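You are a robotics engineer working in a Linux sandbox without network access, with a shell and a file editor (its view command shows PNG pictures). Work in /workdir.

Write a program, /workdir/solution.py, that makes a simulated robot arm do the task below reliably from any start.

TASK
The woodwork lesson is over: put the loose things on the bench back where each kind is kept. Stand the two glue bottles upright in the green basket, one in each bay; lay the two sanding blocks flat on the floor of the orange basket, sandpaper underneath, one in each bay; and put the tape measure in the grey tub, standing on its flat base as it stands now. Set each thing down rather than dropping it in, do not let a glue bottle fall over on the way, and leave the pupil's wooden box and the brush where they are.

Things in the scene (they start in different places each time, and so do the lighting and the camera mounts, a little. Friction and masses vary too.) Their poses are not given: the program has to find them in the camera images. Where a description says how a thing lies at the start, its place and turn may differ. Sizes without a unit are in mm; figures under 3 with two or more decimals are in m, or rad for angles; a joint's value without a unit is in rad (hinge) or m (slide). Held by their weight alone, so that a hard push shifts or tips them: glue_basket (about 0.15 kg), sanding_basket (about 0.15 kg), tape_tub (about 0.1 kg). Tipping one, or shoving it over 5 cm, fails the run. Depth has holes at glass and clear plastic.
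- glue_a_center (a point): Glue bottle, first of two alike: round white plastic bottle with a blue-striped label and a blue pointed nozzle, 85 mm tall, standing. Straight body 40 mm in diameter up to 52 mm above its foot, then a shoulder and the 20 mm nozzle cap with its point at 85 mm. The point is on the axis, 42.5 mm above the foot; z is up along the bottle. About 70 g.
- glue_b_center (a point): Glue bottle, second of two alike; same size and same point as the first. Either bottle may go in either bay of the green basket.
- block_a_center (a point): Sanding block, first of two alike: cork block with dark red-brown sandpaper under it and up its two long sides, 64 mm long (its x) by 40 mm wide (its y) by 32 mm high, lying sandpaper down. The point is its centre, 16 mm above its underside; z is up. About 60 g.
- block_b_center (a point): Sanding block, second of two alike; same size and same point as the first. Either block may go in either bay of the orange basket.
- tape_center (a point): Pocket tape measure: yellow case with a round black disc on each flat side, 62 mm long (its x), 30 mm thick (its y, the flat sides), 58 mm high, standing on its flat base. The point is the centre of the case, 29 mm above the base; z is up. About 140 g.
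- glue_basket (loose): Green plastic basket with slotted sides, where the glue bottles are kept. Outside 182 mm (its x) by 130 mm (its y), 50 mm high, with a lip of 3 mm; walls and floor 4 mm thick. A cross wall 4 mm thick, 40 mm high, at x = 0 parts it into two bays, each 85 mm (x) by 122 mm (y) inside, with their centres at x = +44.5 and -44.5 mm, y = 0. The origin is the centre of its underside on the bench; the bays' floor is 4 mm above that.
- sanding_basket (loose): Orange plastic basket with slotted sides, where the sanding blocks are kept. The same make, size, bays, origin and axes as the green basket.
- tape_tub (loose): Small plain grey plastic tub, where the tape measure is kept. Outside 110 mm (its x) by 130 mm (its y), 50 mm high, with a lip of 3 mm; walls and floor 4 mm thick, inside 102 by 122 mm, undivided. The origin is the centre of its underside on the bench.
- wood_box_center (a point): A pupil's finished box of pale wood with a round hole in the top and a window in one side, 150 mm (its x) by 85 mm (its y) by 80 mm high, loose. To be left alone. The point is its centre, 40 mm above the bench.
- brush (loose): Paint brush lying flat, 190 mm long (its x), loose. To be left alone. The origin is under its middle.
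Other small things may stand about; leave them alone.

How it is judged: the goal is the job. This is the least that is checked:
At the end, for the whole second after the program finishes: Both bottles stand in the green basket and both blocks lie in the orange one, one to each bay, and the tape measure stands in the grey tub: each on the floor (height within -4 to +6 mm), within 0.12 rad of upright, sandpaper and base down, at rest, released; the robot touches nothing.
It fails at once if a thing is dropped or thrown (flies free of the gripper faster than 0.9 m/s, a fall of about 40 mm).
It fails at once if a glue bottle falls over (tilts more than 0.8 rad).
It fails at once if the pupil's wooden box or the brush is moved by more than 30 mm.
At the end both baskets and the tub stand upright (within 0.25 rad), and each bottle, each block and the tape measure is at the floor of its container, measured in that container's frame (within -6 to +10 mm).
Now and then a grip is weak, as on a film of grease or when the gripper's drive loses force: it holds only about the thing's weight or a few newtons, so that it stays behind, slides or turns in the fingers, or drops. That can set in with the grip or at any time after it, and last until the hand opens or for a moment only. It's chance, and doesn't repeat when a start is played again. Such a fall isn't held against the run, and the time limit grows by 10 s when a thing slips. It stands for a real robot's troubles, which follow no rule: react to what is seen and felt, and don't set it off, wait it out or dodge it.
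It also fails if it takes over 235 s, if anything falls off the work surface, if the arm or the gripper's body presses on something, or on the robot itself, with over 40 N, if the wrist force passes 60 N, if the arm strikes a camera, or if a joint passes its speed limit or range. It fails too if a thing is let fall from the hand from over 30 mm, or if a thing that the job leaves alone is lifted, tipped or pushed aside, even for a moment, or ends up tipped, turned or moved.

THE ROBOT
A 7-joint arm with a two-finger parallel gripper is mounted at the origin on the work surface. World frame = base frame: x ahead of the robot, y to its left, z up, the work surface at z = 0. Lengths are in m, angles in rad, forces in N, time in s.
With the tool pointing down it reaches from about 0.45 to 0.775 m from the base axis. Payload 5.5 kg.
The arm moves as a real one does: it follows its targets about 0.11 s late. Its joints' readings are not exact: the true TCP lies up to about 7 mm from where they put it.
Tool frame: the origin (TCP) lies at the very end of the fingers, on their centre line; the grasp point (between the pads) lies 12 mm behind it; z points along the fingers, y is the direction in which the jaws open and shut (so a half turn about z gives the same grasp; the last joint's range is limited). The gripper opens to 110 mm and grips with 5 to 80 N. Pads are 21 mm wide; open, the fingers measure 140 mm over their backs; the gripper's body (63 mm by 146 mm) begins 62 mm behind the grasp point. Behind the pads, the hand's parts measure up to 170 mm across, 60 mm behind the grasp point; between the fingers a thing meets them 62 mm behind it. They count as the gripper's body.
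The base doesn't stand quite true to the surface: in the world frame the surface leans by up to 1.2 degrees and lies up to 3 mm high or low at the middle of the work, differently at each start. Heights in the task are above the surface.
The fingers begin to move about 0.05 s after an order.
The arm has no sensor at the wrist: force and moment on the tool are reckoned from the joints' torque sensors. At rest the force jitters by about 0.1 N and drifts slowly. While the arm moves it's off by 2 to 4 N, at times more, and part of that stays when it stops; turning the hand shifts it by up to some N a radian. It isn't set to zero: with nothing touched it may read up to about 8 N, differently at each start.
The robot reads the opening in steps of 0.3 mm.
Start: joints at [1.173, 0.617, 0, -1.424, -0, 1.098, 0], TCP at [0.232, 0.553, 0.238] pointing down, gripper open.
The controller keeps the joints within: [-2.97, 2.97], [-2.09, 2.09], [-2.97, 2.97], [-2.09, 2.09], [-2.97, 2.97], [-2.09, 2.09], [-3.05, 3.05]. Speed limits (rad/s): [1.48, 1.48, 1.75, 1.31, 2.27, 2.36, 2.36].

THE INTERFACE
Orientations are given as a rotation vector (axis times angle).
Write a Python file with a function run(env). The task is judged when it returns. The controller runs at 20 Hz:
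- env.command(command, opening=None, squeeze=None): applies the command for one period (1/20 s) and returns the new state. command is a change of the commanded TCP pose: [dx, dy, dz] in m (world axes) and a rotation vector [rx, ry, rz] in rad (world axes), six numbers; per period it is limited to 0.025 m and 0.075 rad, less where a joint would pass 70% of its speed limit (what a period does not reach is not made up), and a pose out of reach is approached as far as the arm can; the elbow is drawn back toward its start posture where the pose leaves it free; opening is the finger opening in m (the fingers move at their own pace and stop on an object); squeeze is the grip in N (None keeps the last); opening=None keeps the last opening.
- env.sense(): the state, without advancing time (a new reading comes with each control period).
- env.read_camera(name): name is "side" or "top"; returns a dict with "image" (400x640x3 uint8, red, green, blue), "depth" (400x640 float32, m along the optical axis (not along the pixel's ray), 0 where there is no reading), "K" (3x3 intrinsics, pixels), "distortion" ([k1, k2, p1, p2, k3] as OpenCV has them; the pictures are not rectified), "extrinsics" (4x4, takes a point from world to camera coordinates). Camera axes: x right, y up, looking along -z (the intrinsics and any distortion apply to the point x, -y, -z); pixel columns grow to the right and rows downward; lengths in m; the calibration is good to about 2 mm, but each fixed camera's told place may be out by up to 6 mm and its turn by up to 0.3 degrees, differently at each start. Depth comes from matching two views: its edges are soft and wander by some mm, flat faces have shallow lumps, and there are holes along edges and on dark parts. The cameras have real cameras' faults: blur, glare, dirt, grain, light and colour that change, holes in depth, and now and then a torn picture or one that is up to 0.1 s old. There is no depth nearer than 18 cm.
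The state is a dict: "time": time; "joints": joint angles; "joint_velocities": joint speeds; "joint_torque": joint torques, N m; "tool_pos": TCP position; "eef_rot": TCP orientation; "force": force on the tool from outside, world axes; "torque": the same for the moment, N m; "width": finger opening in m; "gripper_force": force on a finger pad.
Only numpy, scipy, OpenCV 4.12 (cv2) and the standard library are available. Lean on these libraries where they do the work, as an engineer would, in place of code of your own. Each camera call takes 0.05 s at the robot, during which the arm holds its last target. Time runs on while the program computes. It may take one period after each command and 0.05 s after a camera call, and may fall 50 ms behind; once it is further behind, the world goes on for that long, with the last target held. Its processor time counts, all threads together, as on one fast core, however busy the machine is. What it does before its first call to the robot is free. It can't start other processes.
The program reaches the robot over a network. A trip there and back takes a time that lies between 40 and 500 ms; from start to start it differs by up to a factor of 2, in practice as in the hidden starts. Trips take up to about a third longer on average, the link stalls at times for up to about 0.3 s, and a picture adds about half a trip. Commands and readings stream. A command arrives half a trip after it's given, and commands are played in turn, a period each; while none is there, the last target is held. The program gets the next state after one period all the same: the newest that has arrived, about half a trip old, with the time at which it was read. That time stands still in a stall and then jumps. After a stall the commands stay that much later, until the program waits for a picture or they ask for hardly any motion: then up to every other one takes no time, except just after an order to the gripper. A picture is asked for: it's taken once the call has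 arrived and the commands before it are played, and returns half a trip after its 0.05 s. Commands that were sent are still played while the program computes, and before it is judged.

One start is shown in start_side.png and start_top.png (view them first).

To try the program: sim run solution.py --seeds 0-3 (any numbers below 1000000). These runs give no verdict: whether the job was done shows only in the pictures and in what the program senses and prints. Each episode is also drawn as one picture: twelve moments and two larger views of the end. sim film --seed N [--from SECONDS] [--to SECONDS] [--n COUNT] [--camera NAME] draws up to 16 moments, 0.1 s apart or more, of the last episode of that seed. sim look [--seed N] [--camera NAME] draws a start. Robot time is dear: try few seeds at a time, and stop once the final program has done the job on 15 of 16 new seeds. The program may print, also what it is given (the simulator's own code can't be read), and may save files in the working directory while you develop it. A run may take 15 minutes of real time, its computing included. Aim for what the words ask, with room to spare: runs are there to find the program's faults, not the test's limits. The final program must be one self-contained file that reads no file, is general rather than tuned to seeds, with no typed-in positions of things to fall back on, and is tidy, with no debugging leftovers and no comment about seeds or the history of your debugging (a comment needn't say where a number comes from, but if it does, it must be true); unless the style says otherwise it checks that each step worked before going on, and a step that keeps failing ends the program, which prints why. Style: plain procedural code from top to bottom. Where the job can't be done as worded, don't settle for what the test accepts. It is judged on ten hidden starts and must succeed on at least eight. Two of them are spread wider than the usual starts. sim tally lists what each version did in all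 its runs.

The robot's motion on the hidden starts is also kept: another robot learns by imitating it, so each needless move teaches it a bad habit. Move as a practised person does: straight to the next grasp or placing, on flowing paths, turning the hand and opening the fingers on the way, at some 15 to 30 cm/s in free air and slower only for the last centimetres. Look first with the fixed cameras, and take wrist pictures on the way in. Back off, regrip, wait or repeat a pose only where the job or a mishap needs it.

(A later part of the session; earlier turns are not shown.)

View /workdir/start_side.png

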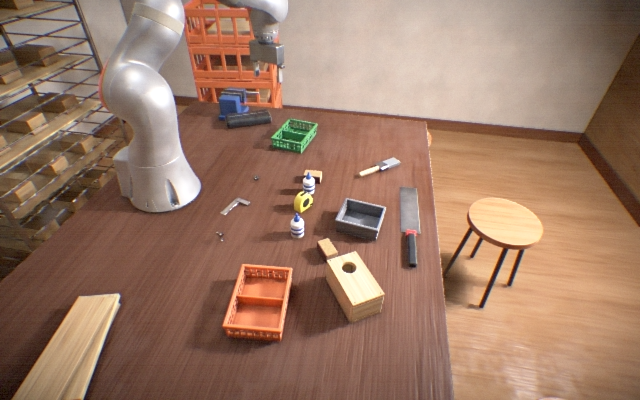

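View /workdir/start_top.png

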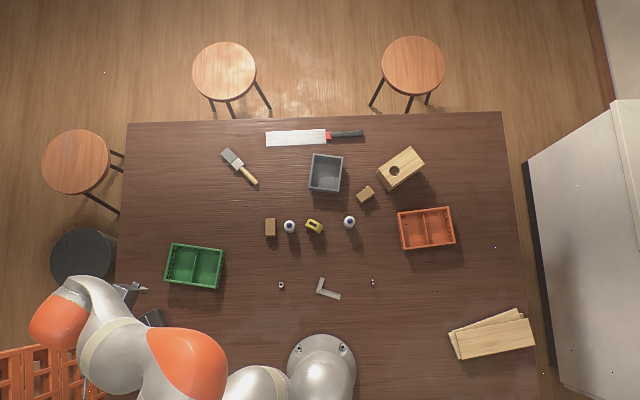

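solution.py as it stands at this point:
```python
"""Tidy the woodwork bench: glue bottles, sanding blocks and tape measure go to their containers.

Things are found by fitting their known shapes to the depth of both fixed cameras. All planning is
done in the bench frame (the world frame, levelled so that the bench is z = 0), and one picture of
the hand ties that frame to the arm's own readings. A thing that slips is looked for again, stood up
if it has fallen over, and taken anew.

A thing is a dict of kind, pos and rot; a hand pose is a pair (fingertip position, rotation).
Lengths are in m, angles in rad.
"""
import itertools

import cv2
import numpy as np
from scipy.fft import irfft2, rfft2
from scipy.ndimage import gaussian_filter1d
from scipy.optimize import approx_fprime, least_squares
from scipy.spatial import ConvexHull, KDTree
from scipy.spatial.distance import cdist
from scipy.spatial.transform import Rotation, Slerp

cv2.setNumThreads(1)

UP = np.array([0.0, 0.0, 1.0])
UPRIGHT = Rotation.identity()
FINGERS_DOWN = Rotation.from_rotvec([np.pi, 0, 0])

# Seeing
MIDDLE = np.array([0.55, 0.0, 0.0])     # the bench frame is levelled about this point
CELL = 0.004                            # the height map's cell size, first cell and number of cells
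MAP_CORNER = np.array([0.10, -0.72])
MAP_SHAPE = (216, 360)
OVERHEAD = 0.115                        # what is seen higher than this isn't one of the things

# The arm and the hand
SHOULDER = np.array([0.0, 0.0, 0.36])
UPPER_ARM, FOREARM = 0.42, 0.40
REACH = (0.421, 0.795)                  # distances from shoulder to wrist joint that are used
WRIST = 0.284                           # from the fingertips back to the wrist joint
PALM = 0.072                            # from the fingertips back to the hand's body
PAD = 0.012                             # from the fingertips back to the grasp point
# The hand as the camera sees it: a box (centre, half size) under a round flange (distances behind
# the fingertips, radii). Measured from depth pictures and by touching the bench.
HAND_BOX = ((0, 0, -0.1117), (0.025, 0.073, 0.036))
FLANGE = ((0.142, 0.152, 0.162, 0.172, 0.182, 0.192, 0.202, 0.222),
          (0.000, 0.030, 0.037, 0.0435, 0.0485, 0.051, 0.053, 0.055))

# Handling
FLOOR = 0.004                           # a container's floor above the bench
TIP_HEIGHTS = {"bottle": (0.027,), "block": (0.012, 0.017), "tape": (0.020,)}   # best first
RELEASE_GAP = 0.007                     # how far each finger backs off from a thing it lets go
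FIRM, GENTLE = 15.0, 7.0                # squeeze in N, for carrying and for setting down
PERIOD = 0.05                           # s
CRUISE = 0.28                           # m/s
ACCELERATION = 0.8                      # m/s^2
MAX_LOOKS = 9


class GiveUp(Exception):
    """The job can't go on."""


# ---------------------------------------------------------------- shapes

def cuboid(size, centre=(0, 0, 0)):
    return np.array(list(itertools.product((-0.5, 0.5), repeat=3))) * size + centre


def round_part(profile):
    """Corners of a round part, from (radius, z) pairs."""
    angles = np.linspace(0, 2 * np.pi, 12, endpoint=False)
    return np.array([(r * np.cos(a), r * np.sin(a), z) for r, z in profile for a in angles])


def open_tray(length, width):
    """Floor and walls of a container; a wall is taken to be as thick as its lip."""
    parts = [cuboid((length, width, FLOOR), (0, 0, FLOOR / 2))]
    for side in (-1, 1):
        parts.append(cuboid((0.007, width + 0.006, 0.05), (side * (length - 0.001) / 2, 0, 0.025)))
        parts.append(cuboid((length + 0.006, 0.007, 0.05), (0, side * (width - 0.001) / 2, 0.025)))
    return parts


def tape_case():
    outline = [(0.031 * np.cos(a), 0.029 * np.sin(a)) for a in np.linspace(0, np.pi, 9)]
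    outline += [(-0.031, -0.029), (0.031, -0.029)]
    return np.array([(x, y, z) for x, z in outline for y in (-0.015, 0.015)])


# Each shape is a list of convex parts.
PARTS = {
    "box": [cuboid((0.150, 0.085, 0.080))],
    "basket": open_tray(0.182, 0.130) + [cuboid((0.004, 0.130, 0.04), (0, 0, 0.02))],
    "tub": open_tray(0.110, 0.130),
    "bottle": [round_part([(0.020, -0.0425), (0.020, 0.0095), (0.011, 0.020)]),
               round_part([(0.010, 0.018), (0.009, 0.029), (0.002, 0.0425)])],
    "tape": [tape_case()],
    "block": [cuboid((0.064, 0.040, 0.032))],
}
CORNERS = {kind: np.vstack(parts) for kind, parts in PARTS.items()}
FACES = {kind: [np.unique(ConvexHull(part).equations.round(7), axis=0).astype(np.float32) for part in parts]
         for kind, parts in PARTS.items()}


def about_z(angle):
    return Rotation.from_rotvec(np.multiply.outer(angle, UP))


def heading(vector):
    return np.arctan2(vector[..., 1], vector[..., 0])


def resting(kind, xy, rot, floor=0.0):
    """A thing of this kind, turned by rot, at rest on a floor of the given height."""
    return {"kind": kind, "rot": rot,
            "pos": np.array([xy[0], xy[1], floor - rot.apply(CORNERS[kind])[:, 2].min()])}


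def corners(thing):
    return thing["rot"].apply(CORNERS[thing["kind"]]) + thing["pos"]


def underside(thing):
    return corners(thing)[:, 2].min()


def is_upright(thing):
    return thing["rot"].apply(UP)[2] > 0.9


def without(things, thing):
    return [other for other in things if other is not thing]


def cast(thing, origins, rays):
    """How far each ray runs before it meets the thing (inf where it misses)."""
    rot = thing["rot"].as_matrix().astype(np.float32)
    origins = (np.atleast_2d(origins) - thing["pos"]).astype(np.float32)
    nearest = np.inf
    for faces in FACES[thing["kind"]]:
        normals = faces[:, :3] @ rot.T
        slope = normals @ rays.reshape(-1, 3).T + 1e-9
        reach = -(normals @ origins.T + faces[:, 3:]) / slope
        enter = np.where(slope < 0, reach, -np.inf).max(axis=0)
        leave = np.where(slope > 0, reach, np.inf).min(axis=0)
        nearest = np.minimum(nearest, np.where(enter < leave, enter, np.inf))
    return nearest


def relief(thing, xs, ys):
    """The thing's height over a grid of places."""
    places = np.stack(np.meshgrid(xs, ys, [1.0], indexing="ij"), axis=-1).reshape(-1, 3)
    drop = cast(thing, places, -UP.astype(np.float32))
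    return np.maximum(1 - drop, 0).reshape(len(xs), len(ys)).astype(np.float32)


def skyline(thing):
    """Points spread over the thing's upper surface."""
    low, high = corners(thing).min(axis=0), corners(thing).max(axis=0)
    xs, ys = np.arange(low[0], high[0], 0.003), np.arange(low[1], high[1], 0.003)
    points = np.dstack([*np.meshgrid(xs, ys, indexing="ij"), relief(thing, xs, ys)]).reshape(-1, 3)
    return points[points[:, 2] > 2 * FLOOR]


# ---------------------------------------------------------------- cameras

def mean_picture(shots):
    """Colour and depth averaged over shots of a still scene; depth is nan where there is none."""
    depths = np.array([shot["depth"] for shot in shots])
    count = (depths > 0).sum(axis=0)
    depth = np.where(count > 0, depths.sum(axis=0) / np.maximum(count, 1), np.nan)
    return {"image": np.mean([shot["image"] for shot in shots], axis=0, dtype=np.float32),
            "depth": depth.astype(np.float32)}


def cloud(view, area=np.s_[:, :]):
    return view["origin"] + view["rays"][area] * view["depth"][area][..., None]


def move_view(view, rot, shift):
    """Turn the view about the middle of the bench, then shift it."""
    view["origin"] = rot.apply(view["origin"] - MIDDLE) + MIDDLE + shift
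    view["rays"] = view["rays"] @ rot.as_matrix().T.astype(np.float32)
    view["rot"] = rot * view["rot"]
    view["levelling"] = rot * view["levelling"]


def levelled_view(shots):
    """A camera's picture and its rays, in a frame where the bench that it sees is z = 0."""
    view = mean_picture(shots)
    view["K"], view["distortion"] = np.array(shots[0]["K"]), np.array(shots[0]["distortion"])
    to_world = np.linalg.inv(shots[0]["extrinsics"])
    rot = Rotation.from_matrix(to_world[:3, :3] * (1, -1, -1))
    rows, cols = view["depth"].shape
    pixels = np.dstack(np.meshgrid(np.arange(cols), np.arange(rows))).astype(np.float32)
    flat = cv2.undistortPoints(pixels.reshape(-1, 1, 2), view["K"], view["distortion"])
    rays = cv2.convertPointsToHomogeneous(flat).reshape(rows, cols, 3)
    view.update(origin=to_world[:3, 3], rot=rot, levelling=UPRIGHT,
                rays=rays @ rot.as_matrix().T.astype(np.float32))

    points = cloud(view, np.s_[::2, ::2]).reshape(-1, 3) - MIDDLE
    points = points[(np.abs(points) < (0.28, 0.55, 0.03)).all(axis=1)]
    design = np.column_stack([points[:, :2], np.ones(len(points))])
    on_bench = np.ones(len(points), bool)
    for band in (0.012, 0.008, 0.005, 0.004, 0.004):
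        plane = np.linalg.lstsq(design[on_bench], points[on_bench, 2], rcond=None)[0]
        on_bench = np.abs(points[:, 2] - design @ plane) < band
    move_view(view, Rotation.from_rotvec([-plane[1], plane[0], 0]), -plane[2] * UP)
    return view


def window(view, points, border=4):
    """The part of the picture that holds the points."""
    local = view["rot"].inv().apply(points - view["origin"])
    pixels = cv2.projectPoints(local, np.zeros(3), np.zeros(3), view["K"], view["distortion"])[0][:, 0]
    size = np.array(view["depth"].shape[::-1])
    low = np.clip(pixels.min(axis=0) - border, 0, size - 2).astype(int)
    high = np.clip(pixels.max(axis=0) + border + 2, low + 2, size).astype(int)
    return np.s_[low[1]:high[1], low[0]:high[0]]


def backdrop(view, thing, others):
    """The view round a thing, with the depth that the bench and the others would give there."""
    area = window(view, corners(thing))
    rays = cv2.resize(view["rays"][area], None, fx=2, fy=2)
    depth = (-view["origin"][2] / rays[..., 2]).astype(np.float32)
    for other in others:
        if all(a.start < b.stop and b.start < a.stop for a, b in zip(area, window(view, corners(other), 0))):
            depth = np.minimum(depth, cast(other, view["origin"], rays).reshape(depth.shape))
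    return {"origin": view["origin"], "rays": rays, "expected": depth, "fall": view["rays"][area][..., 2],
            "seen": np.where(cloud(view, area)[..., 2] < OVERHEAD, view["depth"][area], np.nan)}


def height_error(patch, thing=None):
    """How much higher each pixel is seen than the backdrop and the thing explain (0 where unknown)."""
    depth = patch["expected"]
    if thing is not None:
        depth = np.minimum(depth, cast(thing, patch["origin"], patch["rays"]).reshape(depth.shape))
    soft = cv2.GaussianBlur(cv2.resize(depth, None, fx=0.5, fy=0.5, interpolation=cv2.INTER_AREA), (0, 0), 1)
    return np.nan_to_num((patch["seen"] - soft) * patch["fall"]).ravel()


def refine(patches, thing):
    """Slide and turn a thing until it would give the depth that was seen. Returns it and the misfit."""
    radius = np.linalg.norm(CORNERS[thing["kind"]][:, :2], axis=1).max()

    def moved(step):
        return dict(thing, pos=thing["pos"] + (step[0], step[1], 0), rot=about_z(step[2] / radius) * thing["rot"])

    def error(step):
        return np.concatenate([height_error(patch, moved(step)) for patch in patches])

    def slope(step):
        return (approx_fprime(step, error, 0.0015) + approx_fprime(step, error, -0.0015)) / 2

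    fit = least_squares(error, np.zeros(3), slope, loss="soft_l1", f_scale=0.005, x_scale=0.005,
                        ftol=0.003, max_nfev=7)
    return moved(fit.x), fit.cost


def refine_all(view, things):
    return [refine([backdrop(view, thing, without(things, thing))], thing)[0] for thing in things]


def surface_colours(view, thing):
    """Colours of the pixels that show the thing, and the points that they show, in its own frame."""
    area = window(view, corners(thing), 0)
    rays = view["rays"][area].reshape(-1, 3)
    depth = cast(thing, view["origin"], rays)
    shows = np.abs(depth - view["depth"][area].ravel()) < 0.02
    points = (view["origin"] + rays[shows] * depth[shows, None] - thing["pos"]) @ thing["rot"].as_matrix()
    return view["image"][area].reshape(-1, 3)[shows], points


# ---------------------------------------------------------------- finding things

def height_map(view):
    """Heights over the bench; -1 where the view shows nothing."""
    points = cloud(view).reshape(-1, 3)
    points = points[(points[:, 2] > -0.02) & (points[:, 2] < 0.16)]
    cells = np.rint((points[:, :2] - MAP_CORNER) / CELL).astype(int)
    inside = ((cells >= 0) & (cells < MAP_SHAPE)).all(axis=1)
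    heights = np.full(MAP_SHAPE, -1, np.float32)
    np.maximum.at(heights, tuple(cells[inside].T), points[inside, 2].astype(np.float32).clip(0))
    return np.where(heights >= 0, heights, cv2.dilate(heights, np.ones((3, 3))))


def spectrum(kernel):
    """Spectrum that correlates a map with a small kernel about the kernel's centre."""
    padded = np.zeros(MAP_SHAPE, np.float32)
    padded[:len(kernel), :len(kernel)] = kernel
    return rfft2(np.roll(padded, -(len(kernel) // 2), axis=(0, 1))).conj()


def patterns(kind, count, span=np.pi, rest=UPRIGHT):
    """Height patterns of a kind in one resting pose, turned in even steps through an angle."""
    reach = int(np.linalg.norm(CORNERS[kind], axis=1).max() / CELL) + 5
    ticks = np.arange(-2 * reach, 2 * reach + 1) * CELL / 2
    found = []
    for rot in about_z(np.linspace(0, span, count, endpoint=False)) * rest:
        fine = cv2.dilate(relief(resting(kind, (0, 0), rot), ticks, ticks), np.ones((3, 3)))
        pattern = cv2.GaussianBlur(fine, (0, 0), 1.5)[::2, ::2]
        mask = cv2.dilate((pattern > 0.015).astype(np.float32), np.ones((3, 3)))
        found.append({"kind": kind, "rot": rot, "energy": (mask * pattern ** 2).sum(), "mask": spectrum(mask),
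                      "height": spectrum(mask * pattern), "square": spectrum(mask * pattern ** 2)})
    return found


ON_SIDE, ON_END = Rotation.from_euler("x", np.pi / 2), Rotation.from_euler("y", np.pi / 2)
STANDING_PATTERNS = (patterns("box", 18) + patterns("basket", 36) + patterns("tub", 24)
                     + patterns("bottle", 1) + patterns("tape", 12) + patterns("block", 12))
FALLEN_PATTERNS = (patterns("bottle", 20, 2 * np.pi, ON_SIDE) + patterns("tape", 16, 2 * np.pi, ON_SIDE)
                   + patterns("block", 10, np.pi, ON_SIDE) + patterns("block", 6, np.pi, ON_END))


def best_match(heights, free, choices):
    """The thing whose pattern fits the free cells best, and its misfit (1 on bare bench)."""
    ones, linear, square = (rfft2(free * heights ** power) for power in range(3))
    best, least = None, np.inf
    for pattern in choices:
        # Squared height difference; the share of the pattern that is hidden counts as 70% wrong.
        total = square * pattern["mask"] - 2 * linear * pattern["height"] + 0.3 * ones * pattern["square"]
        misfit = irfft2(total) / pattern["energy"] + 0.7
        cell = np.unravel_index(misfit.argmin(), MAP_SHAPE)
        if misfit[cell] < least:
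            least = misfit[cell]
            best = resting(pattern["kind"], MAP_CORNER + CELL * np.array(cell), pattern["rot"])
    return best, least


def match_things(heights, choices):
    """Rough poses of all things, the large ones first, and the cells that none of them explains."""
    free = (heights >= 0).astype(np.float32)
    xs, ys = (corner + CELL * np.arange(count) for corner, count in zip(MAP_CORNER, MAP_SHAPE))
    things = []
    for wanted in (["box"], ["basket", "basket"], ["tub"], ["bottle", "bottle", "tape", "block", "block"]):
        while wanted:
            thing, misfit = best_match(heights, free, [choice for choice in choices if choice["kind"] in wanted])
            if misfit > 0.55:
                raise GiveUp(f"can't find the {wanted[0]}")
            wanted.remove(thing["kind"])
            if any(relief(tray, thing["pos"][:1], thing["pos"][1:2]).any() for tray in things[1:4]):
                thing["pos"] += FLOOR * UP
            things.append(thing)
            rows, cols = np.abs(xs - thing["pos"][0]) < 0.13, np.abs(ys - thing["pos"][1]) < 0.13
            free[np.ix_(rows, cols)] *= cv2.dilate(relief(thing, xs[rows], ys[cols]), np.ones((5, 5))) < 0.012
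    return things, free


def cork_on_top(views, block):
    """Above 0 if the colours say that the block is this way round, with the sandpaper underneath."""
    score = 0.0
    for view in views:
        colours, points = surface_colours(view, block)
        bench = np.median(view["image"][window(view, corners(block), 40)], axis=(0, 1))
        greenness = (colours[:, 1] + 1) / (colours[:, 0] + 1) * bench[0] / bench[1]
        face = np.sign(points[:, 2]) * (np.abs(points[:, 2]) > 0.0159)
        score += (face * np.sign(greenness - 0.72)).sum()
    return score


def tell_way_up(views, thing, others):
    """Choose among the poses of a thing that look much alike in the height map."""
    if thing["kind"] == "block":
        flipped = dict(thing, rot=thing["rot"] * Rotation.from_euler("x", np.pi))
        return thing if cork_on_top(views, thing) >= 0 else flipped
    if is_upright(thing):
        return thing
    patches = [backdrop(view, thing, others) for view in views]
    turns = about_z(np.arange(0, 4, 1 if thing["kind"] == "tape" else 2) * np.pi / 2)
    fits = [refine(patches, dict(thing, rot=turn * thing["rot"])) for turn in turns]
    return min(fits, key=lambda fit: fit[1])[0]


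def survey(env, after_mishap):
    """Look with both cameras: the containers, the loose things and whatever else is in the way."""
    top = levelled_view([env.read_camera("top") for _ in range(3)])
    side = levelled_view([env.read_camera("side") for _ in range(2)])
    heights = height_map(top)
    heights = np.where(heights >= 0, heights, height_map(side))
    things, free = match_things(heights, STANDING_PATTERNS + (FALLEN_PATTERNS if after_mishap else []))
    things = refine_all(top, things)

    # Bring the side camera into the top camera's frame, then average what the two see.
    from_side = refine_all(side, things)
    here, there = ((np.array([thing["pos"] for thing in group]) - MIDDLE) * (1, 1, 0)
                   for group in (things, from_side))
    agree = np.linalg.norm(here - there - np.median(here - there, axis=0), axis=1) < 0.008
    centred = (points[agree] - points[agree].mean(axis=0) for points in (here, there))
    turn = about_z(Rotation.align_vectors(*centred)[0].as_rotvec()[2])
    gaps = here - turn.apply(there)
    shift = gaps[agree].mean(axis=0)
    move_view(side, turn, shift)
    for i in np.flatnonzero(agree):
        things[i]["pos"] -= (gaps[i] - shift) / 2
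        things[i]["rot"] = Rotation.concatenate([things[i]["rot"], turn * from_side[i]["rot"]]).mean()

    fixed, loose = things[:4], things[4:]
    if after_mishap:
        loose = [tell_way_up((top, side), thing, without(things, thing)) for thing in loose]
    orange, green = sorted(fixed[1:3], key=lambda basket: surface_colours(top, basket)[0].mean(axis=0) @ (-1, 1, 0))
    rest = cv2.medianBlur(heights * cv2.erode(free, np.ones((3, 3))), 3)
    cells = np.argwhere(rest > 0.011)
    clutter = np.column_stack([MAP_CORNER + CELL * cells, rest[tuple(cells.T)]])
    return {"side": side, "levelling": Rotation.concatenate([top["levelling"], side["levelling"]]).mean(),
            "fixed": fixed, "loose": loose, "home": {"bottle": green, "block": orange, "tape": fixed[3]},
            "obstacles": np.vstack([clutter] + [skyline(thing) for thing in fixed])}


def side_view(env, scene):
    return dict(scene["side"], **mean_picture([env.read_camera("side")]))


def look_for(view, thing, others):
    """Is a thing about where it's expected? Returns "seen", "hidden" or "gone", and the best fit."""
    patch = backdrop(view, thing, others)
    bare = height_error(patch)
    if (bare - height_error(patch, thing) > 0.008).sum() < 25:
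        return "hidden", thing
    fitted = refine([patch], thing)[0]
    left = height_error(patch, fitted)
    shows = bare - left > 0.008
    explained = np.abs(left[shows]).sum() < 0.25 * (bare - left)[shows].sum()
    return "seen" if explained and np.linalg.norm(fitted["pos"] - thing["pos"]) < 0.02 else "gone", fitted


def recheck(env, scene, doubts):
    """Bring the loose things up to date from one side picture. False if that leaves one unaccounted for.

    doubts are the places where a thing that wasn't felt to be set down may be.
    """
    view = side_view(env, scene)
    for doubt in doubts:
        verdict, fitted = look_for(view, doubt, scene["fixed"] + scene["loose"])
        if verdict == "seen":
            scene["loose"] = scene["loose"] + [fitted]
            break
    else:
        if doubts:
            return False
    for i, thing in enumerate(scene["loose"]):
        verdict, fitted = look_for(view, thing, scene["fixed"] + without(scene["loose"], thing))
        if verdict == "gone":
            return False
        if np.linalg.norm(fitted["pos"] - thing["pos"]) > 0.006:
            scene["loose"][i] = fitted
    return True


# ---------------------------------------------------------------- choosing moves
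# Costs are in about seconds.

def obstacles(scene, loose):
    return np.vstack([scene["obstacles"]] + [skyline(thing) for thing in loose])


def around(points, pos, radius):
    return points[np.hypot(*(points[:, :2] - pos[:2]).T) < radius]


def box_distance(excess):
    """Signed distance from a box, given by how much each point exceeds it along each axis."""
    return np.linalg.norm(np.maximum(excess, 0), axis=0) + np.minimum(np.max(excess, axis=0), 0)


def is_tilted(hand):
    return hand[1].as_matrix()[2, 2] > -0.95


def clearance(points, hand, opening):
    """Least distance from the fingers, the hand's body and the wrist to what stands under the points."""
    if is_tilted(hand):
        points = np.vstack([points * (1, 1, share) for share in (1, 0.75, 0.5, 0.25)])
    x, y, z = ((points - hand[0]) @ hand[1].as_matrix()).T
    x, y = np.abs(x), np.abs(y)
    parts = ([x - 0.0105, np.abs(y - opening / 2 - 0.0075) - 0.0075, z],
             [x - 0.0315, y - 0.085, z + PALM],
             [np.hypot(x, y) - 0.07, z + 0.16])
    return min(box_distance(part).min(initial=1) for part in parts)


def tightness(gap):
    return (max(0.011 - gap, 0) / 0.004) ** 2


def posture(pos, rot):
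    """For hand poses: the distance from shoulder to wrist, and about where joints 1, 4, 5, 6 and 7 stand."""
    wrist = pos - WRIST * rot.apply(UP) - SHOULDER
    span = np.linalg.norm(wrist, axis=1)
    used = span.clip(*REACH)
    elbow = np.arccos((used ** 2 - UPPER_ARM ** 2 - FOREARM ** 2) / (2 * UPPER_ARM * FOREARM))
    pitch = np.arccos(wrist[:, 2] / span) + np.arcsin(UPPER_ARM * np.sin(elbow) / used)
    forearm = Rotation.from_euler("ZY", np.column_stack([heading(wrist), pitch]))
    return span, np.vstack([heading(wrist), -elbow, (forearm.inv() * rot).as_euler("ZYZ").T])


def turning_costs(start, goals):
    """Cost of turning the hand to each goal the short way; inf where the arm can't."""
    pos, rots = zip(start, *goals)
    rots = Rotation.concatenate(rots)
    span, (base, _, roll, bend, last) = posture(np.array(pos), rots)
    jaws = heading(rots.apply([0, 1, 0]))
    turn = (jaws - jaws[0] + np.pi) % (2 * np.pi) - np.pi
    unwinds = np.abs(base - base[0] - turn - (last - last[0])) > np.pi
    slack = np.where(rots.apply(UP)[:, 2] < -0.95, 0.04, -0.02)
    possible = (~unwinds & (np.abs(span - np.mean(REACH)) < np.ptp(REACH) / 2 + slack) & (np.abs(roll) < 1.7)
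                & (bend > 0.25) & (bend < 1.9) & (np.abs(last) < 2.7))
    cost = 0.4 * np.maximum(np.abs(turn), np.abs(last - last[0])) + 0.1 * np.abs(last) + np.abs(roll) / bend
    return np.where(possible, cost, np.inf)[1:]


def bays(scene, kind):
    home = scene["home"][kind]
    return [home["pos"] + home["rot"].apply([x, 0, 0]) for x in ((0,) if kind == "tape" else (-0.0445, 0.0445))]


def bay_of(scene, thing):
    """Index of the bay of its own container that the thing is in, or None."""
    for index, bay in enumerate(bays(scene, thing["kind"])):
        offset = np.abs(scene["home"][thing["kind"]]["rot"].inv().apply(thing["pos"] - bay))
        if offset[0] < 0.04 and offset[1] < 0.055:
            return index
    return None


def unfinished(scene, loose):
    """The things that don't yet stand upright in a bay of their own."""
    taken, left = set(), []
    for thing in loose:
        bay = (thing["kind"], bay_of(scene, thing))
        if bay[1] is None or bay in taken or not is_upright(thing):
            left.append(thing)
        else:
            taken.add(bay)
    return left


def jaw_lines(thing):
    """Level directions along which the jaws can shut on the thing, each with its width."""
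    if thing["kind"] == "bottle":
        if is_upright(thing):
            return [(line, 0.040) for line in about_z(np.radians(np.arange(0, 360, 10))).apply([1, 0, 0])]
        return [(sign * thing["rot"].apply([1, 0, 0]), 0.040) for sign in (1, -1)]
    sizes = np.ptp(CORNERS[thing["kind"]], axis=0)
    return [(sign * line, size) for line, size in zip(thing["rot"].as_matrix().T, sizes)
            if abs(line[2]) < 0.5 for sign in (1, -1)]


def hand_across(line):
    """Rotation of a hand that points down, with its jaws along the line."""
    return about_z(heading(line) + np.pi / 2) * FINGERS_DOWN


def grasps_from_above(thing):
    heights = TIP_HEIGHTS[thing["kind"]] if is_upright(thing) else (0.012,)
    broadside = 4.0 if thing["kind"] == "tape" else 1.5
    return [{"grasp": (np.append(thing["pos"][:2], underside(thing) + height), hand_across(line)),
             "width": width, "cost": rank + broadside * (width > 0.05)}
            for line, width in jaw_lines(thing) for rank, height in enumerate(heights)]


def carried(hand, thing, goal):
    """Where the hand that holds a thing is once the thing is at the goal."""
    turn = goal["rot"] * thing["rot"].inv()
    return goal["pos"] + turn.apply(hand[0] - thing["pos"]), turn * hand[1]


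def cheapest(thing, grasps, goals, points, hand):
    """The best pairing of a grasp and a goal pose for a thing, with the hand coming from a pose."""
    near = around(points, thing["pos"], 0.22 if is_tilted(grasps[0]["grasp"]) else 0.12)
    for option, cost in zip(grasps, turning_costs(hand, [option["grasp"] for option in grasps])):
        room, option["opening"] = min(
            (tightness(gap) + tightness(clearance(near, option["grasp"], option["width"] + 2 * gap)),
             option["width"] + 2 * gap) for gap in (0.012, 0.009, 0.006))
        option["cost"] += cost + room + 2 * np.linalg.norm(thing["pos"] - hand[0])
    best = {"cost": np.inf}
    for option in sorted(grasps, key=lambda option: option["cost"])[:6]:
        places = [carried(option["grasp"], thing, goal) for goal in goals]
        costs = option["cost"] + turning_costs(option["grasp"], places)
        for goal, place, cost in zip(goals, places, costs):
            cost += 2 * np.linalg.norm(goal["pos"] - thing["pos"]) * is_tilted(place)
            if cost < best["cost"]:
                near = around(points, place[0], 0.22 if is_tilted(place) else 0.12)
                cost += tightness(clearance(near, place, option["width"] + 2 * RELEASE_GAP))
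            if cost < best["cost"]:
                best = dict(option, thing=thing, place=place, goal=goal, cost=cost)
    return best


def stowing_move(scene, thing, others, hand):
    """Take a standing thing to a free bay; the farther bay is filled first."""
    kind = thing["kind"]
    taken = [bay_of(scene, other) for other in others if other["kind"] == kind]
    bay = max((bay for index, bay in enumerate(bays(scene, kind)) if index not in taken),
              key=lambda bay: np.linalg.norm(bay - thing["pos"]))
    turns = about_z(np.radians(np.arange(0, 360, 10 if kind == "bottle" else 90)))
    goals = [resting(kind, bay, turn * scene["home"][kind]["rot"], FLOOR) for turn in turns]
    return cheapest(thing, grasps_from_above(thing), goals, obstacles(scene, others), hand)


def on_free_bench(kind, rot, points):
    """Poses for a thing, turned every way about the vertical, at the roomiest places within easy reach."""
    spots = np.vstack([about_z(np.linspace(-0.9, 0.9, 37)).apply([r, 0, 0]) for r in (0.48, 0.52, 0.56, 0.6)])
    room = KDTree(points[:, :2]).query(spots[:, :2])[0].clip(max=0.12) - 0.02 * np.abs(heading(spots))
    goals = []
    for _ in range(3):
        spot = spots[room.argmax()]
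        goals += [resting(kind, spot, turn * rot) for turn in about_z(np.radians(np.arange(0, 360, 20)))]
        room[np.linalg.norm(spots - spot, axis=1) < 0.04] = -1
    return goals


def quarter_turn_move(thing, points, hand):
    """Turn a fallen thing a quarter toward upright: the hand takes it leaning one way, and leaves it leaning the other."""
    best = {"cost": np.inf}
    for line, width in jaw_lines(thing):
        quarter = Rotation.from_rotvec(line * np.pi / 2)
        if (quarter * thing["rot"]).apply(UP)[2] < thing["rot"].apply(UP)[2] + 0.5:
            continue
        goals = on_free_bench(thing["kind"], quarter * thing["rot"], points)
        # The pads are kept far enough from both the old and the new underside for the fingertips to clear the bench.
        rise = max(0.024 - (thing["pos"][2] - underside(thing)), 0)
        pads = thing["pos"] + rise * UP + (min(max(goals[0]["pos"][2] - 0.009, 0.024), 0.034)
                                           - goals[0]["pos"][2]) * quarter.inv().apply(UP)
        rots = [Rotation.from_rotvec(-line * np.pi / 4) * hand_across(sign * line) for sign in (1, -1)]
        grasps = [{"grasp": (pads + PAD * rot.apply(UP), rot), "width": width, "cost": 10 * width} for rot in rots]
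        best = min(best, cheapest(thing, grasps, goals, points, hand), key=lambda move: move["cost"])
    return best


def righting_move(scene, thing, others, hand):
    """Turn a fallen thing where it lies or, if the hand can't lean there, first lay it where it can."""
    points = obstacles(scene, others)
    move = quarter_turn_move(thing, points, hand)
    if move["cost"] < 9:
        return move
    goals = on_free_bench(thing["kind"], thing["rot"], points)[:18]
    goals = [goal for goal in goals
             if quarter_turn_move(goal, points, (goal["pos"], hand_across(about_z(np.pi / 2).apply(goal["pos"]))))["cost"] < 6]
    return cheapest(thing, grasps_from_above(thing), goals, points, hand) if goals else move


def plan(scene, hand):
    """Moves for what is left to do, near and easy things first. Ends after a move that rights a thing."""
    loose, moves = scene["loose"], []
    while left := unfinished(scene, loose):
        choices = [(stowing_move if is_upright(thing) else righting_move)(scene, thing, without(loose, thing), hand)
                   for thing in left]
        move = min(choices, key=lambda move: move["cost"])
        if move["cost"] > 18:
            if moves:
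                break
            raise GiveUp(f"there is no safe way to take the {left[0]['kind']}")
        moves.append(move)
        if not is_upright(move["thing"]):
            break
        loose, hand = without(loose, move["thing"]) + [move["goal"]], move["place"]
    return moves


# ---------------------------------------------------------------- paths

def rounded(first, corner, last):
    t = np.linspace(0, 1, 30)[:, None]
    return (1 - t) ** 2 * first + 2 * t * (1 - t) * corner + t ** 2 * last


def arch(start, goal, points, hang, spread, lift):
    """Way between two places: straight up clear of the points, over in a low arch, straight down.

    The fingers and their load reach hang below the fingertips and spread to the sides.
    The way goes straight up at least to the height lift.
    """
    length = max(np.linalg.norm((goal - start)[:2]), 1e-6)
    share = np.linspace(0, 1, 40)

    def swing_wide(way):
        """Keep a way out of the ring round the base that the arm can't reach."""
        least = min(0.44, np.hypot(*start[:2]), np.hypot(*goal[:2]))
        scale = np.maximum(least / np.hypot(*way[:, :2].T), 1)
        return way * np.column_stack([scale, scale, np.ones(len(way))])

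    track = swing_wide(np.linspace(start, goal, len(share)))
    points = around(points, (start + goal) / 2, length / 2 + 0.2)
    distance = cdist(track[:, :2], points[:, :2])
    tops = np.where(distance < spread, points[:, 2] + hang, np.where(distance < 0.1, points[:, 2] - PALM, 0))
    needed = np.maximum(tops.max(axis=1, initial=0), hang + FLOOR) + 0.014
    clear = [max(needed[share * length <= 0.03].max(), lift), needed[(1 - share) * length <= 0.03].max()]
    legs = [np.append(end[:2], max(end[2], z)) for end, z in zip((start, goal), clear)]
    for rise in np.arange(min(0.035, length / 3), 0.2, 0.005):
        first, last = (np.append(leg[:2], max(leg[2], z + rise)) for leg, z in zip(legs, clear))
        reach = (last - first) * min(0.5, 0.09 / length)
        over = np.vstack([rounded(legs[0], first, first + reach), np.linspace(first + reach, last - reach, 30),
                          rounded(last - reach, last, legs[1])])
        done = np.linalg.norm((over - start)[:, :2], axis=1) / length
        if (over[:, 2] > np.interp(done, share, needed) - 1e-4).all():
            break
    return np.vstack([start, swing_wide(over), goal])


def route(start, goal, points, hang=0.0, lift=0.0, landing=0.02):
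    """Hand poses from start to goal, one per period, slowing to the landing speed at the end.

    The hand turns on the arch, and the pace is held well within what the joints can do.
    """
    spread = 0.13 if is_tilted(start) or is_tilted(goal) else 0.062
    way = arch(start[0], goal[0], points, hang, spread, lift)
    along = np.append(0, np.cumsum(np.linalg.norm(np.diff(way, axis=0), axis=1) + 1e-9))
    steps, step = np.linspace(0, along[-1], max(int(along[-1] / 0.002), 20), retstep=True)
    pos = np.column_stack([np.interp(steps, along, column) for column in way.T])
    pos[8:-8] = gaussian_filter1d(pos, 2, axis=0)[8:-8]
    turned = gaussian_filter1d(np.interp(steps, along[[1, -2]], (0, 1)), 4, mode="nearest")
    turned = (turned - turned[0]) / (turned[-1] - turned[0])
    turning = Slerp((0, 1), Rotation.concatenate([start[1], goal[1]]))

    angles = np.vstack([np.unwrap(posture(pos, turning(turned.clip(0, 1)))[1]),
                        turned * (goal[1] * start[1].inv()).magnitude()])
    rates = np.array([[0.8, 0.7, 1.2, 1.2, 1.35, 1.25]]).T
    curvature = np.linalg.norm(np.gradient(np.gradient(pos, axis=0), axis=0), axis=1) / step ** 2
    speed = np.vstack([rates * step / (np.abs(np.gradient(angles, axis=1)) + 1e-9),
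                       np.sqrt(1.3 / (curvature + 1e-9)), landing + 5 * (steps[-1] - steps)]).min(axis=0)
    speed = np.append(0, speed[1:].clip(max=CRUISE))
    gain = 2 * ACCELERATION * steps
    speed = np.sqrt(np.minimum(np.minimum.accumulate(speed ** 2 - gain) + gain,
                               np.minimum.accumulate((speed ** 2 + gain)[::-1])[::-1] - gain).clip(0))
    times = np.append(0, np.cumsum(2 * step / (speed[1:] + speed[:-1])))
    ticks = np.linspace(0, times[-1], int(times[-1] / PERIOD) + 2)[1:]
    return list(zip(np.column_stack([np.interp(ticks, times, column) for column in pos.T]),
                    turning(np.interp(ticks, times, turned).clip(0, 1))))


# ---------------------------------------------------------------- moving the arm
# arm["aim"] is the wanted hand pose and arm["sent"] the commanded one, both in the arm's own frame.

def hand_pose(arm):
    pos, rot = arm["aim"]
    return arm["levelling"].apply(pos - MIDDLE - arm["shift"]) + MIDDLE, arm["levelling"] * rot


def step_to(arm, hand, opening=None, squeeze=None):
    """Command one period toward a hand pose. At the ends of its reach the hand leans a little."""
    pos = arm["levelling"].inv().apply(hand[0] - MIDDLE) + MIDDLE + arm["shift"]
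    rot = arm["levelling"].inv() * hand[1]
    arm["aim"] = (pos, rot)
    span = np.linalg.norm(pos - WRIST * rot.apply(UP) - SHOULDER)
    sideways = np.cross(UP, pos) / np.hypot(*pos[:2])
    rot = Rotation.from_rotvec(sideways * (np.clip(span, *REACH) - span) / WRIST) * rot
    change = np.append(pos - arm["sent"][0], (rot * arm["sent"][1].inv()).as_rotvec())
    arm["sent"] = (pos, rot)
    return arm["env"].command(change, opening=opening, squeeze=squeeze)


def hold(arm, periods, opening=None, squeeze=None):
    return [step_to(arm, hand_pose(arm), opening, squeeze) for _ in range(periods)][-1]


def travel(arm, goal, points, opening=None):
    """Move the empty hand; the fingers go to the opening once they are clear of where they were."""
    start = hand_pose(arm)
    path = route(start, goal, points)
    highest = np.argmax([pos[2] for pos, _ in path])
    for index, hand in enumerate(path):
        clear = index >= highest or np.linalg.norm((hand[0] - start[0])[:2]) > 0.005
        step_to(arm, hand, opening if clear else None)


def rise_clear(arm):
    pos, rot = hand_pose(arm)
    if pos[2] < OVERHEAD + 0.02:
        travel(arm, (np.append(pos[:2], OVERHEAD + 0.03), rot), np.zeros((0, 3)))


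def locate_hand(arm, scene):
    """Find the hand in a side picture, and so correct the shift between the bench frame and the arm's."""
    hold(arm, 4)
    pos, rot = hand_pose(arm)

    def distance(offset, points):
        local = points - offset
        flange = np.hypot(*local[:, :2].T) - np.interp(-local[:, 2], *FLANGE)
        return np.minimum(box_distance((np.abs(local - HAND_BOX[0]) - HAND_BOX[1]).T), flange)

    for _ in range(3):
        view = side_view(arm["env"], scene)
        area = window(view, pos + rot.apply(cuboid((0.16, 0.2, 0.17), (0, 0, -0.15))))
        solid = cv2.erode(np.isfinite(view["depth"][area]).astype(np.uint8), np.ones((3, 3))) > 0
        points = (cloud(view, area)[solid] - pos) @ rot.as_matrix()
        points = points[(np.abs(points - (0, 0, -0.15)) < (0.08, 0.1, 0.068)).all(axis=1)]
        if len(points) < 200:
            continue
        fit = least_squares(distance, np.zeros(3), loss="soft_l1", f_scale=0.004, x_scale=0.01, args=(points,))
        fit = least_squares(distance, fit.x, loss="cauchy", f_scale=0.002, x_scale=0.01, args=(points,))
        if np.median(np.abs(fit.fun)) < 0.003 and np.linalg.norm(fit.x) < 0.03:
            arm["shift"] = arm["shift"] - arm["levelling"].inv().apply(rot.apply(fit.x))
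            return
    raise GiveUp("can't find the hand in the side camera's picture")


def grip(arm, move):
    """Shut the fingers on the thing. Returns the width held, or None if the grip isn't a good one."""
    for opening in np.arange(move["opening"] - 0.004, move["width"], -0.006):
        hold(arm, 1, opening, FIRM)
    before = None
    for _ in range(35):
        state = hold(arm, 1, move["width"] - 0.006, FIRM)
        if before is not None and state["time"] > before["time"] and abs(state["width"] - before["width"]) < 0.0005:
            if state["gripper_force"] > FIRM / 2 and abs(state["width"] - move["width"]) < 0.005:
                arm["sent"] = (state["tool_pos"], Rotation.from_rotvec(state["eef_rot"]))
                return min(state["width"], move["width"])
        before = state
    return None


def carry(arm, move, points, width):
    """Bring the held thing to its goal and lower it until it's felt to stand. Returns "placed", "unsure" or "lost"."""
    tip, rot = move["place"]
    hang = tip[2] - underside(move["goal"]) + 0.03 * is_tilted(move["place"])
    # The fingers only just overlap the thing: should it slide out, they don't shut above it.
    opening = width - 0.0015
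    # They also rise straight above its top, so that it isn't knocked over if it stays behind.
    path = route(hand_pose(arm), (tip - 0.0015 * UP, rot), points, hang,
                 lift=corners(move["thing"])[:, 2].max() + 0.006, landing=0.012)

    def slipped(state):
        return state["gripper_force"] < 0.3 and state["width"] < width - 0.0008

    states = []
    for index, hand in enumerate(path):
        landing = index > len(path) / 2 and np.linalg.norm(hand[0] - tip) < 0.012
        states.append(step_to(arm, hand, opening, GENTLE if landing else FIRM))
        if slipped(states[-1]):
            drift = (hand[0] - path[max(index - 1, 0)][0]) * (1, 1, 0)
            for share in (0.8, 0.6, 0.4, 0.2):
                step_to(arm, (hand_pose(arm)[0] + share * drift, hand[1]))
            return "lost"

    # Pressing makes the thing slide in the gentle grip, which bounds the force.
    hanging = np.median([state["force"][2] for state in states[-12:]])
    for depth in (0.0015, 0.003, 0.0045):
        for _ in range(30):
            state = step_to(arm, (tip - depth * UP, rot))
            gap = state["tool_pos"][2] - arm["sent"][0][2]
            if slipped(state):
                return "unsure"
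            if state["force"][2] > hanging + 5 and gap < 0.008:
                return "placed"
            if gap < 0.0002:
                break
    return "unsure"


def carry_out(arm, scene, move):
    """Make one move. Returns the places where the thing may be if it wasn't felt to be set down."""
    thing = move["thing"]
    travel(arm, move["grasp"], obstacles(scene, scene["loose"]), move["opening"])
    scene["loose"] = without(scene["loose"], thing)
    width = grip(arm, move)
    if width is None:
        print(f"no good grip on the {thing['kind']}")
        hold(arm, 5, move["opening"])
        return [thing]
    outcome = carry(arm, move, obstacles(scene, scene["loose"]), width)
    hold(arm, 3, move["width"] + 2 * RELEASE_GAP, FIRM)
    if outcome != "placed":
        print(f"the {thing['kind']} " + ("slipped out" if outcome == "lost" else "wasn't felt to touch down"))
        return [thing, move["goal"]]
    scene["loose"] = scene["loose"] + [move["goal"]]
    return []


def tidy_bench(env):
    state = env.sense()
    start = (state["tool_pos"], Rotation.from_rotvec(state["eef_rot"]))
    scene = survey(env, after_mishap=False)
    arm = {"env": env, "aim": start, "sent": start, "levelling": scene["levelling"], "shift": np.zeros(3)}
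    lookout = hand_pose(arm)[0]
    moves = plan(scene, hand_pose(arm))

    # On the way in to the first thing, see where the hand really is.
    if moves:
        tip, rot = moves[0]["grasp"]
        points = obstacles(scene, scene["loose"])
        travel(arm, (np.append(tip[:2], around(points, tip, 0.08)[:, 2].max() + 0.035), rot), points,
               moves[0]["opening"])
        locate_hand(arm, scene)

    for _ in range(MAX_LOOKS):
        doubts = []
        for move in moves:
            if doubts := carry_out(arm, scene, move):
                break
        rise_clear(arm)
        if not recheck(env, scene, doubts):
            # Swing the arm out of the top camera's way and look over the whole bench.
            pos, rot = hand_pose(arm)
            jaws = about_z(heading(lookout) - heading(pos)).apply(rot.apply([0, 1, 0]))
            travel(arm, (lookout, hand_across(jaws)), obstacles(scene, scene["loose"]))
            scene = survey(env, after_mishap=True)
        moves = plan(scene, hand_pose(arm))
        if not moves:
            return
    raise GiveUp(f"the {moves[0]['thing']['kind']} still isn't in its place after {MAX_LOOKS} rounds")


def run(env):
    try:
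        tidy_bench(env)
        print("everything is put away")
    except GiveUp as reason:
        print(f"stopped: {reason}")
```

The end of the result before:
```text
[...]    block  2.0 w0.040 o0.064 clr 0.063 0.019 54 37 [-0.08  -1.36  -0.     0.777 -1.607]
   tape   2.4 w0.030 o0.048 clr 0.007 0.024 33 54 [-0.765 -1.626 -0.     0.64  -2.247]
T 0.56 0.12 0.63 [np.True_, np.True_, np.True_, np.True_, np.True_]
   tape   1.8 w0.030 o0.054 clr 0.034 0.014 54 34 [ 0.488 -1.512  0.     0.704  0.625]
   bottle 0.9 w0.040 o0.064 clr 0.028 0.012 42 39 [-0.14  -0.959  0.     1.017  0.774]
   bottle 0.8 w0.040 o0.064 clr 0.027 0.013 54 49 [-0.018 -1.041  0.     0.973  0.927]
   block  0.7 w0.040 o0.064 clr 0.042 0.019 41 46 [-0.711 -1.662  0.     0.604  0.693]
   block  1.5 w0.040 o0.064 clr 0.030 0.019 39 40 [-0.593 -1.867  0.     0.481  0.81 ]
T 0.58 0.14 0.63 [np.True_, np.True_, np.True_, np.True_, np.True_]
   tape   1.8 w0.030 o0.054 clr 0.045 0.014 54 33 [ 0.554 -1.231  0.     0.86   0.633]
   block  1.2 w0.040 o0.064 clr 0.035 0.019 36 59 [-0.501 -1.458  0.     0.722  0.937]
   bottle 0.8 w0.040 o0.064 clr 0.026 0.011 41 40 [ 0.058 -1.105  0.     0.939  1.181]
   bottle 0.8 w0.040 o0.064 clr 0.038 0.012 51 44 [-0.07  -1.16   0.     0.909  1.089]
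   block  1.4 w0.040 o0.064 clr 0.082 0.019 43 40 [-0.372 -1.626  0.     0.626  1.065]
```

```bash
cd /workdir; python3 - <<'E'
s=open('solution.py').read()
s=s.replace("    return (max(0.011 - gap, 0) / 0.004) ** 2\n","    return (max(0.011 - gap, 0) / 0.004) ** 2 + 30 * max(0.02 - gap, 0)\n")
open('solution.py','w').write(s)
E
cat > dbg.py <<'E'

_look_for=look_for
def look_for(view,thing,others):
    v,f=_look_for(view,thing,others); print('  look',thing['kind'],v,((f['pos']-thing['pos'])[:2]*1e3).round(1)); return v,f
_survey=survey
def survey(env,after_mishap):
    sc=_survey(env,after_mishap)
    if after_mishap: print('SURVEY',[(t['kind'],t['pos'].round(3),t['rot'].apply(UP).round(1)) for t in sc['loose']])
    return sc
_co=carry_out
def carry_out(arm,scene,move):
    print('t=%.1f'%arm['env'].sense()['time'],move['thing']['kind'],'cost %.1f'%move['cost'],'w',round(move['width'],3),is_tilted(move['grasp'])); return _co(arm,scene,move)
E
cat solution.py dbg.py wrap.py > dev.py; sim run dev.py --seeds 1,3,4,5 || sim run dev.py --seeds 3-6
```

```text
seed 1: ran (35.77 s, 0.83 s of it while the program computed)
  peaks (forces smoothed over 0.04 s; joint_speed as a share of its limit): {'wrist_N': 18.07, 'joint_speed': 0.54}
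  printed:
    t=5.7 bottle cost 2.3 w 0.04 False
    t=11.0 bottle cost 0.9 w 0.04 False
    t=15.7 block cost 1.6 w 0.04 False
    t=21.1 tape cost 2.0 w 0.03 False
    t=27.1 block cost 2.1 w 0.04 False
      look bottle seen [-2.1 -0.3]
      look bottle seen [ 0.1 -2.3]
      look block seen [-3.  -3.9]
      look tape seen [0.9 1.5]
      look block seen [-2.9 -0.9]
    everything is put away
    data/r00258224.pkl
seed 3: ran (39.49 s, 0.82 s of it while the program computed)
  peaks (forces smoothed over 0.04 s; joint_speed as a share of its limit): {'wrist_N': 15.06, 'joint_speed': 0.53}
  printed:
    t=5.9 bottle cost 2.1 w 0.04 False
    t=12.2 bottle cost 1.3 w 0.04 False
    t=18.4 tape cost 2.0 w 0.03 False
    t=24.9 block cost 1.6 w 0.04 False
    t=30.9 block cost 1.2 w 0.04 False
      look bottle seen [-1.9 -5.6]
      look bottle seen [-2.9 -4. ]
      look tape seen [-2.  -5.8]
      look block seen [-4.5 -3.2]
      look block seen [-2.3 -4.8]
    everything is put away
    data/r18240338.pkl
seed 4: ran (38.55 s, 0.7 s of it while the program computed)
  peaks (forces smoothed over 0.04 s; joint_speed as a share of its limit): {'wrist_N': 17.98, 'joint_speed': 0.54}
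  printed:
    t=5.5 bottle cost 1.5 w 0.04 False
    t=9.6 tape cost 1.9 w 0.03 False
    t=15.6 bottle cost 1.4 w 0.04 False
    t=21.9 block cost 1.6 w 0.04 False
    t=28.1 block cost 2.7 w 0.04 False
      look bottle seen [ 3.3 -0.5]
      look tape seen [-5.7  0.6]
      look bottle seen [-4.8 -0.1]
      look block seen [-4.5  5.3]
      look block seen [-5.1 -1. ]
    everything is put away
    data/r53960361.pkl
seed 5: ran (38.38 s, 0.72 s of it while the program computed)
  peaks (forces smoothed over 0.04 s; joint_speed as a share of its limit): {'wrist_N': 14.84, 'joint_speed': 0.52}
  printed:
    t=5.7 bottle cost 1.9 w 0.04 False
    t=9.6 bottle cost 1.2 w 0.04 False
    t=15.1 tape cost 2.2 w 0.03 False
    t=20.5 block cost 3.5 w 0.04 False
    the block wasn't felt to touch down
      look block gone [0.  0.2]
      look block seen [ -0.8 -15. ]
      look block seen [ 1.4 -0.9]
      look bottle seen [ 1.  -0.5]
      look bottle seen [ 0.8 -0.9]
      look tape seen [-2.4  2. ]
      look block seen [0.2 0.6]
    t=29.5 block cost 2.7 w 0.04 False
      look bottle seen [0.3 3.3]
      look bottle seen [ 0.9 -2.5]
      look tape seen [-2.2  2.3]
      look block seen [ 0.9 -0. ]
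      look block seen [-2.2  1.5]
    everything is put away
    data/r00533116.pkl
seed 1 drawn, picture: /workdir/pics/film_21_1.png
seed 3 drawn, picture: /workdir/pics/film_21_3.png
seed 4 drawn, picture: /workdir/pics/film_21_4.png
seed 5 drawn, picture: /workdir/pics/film_21_5.png
4 run
```

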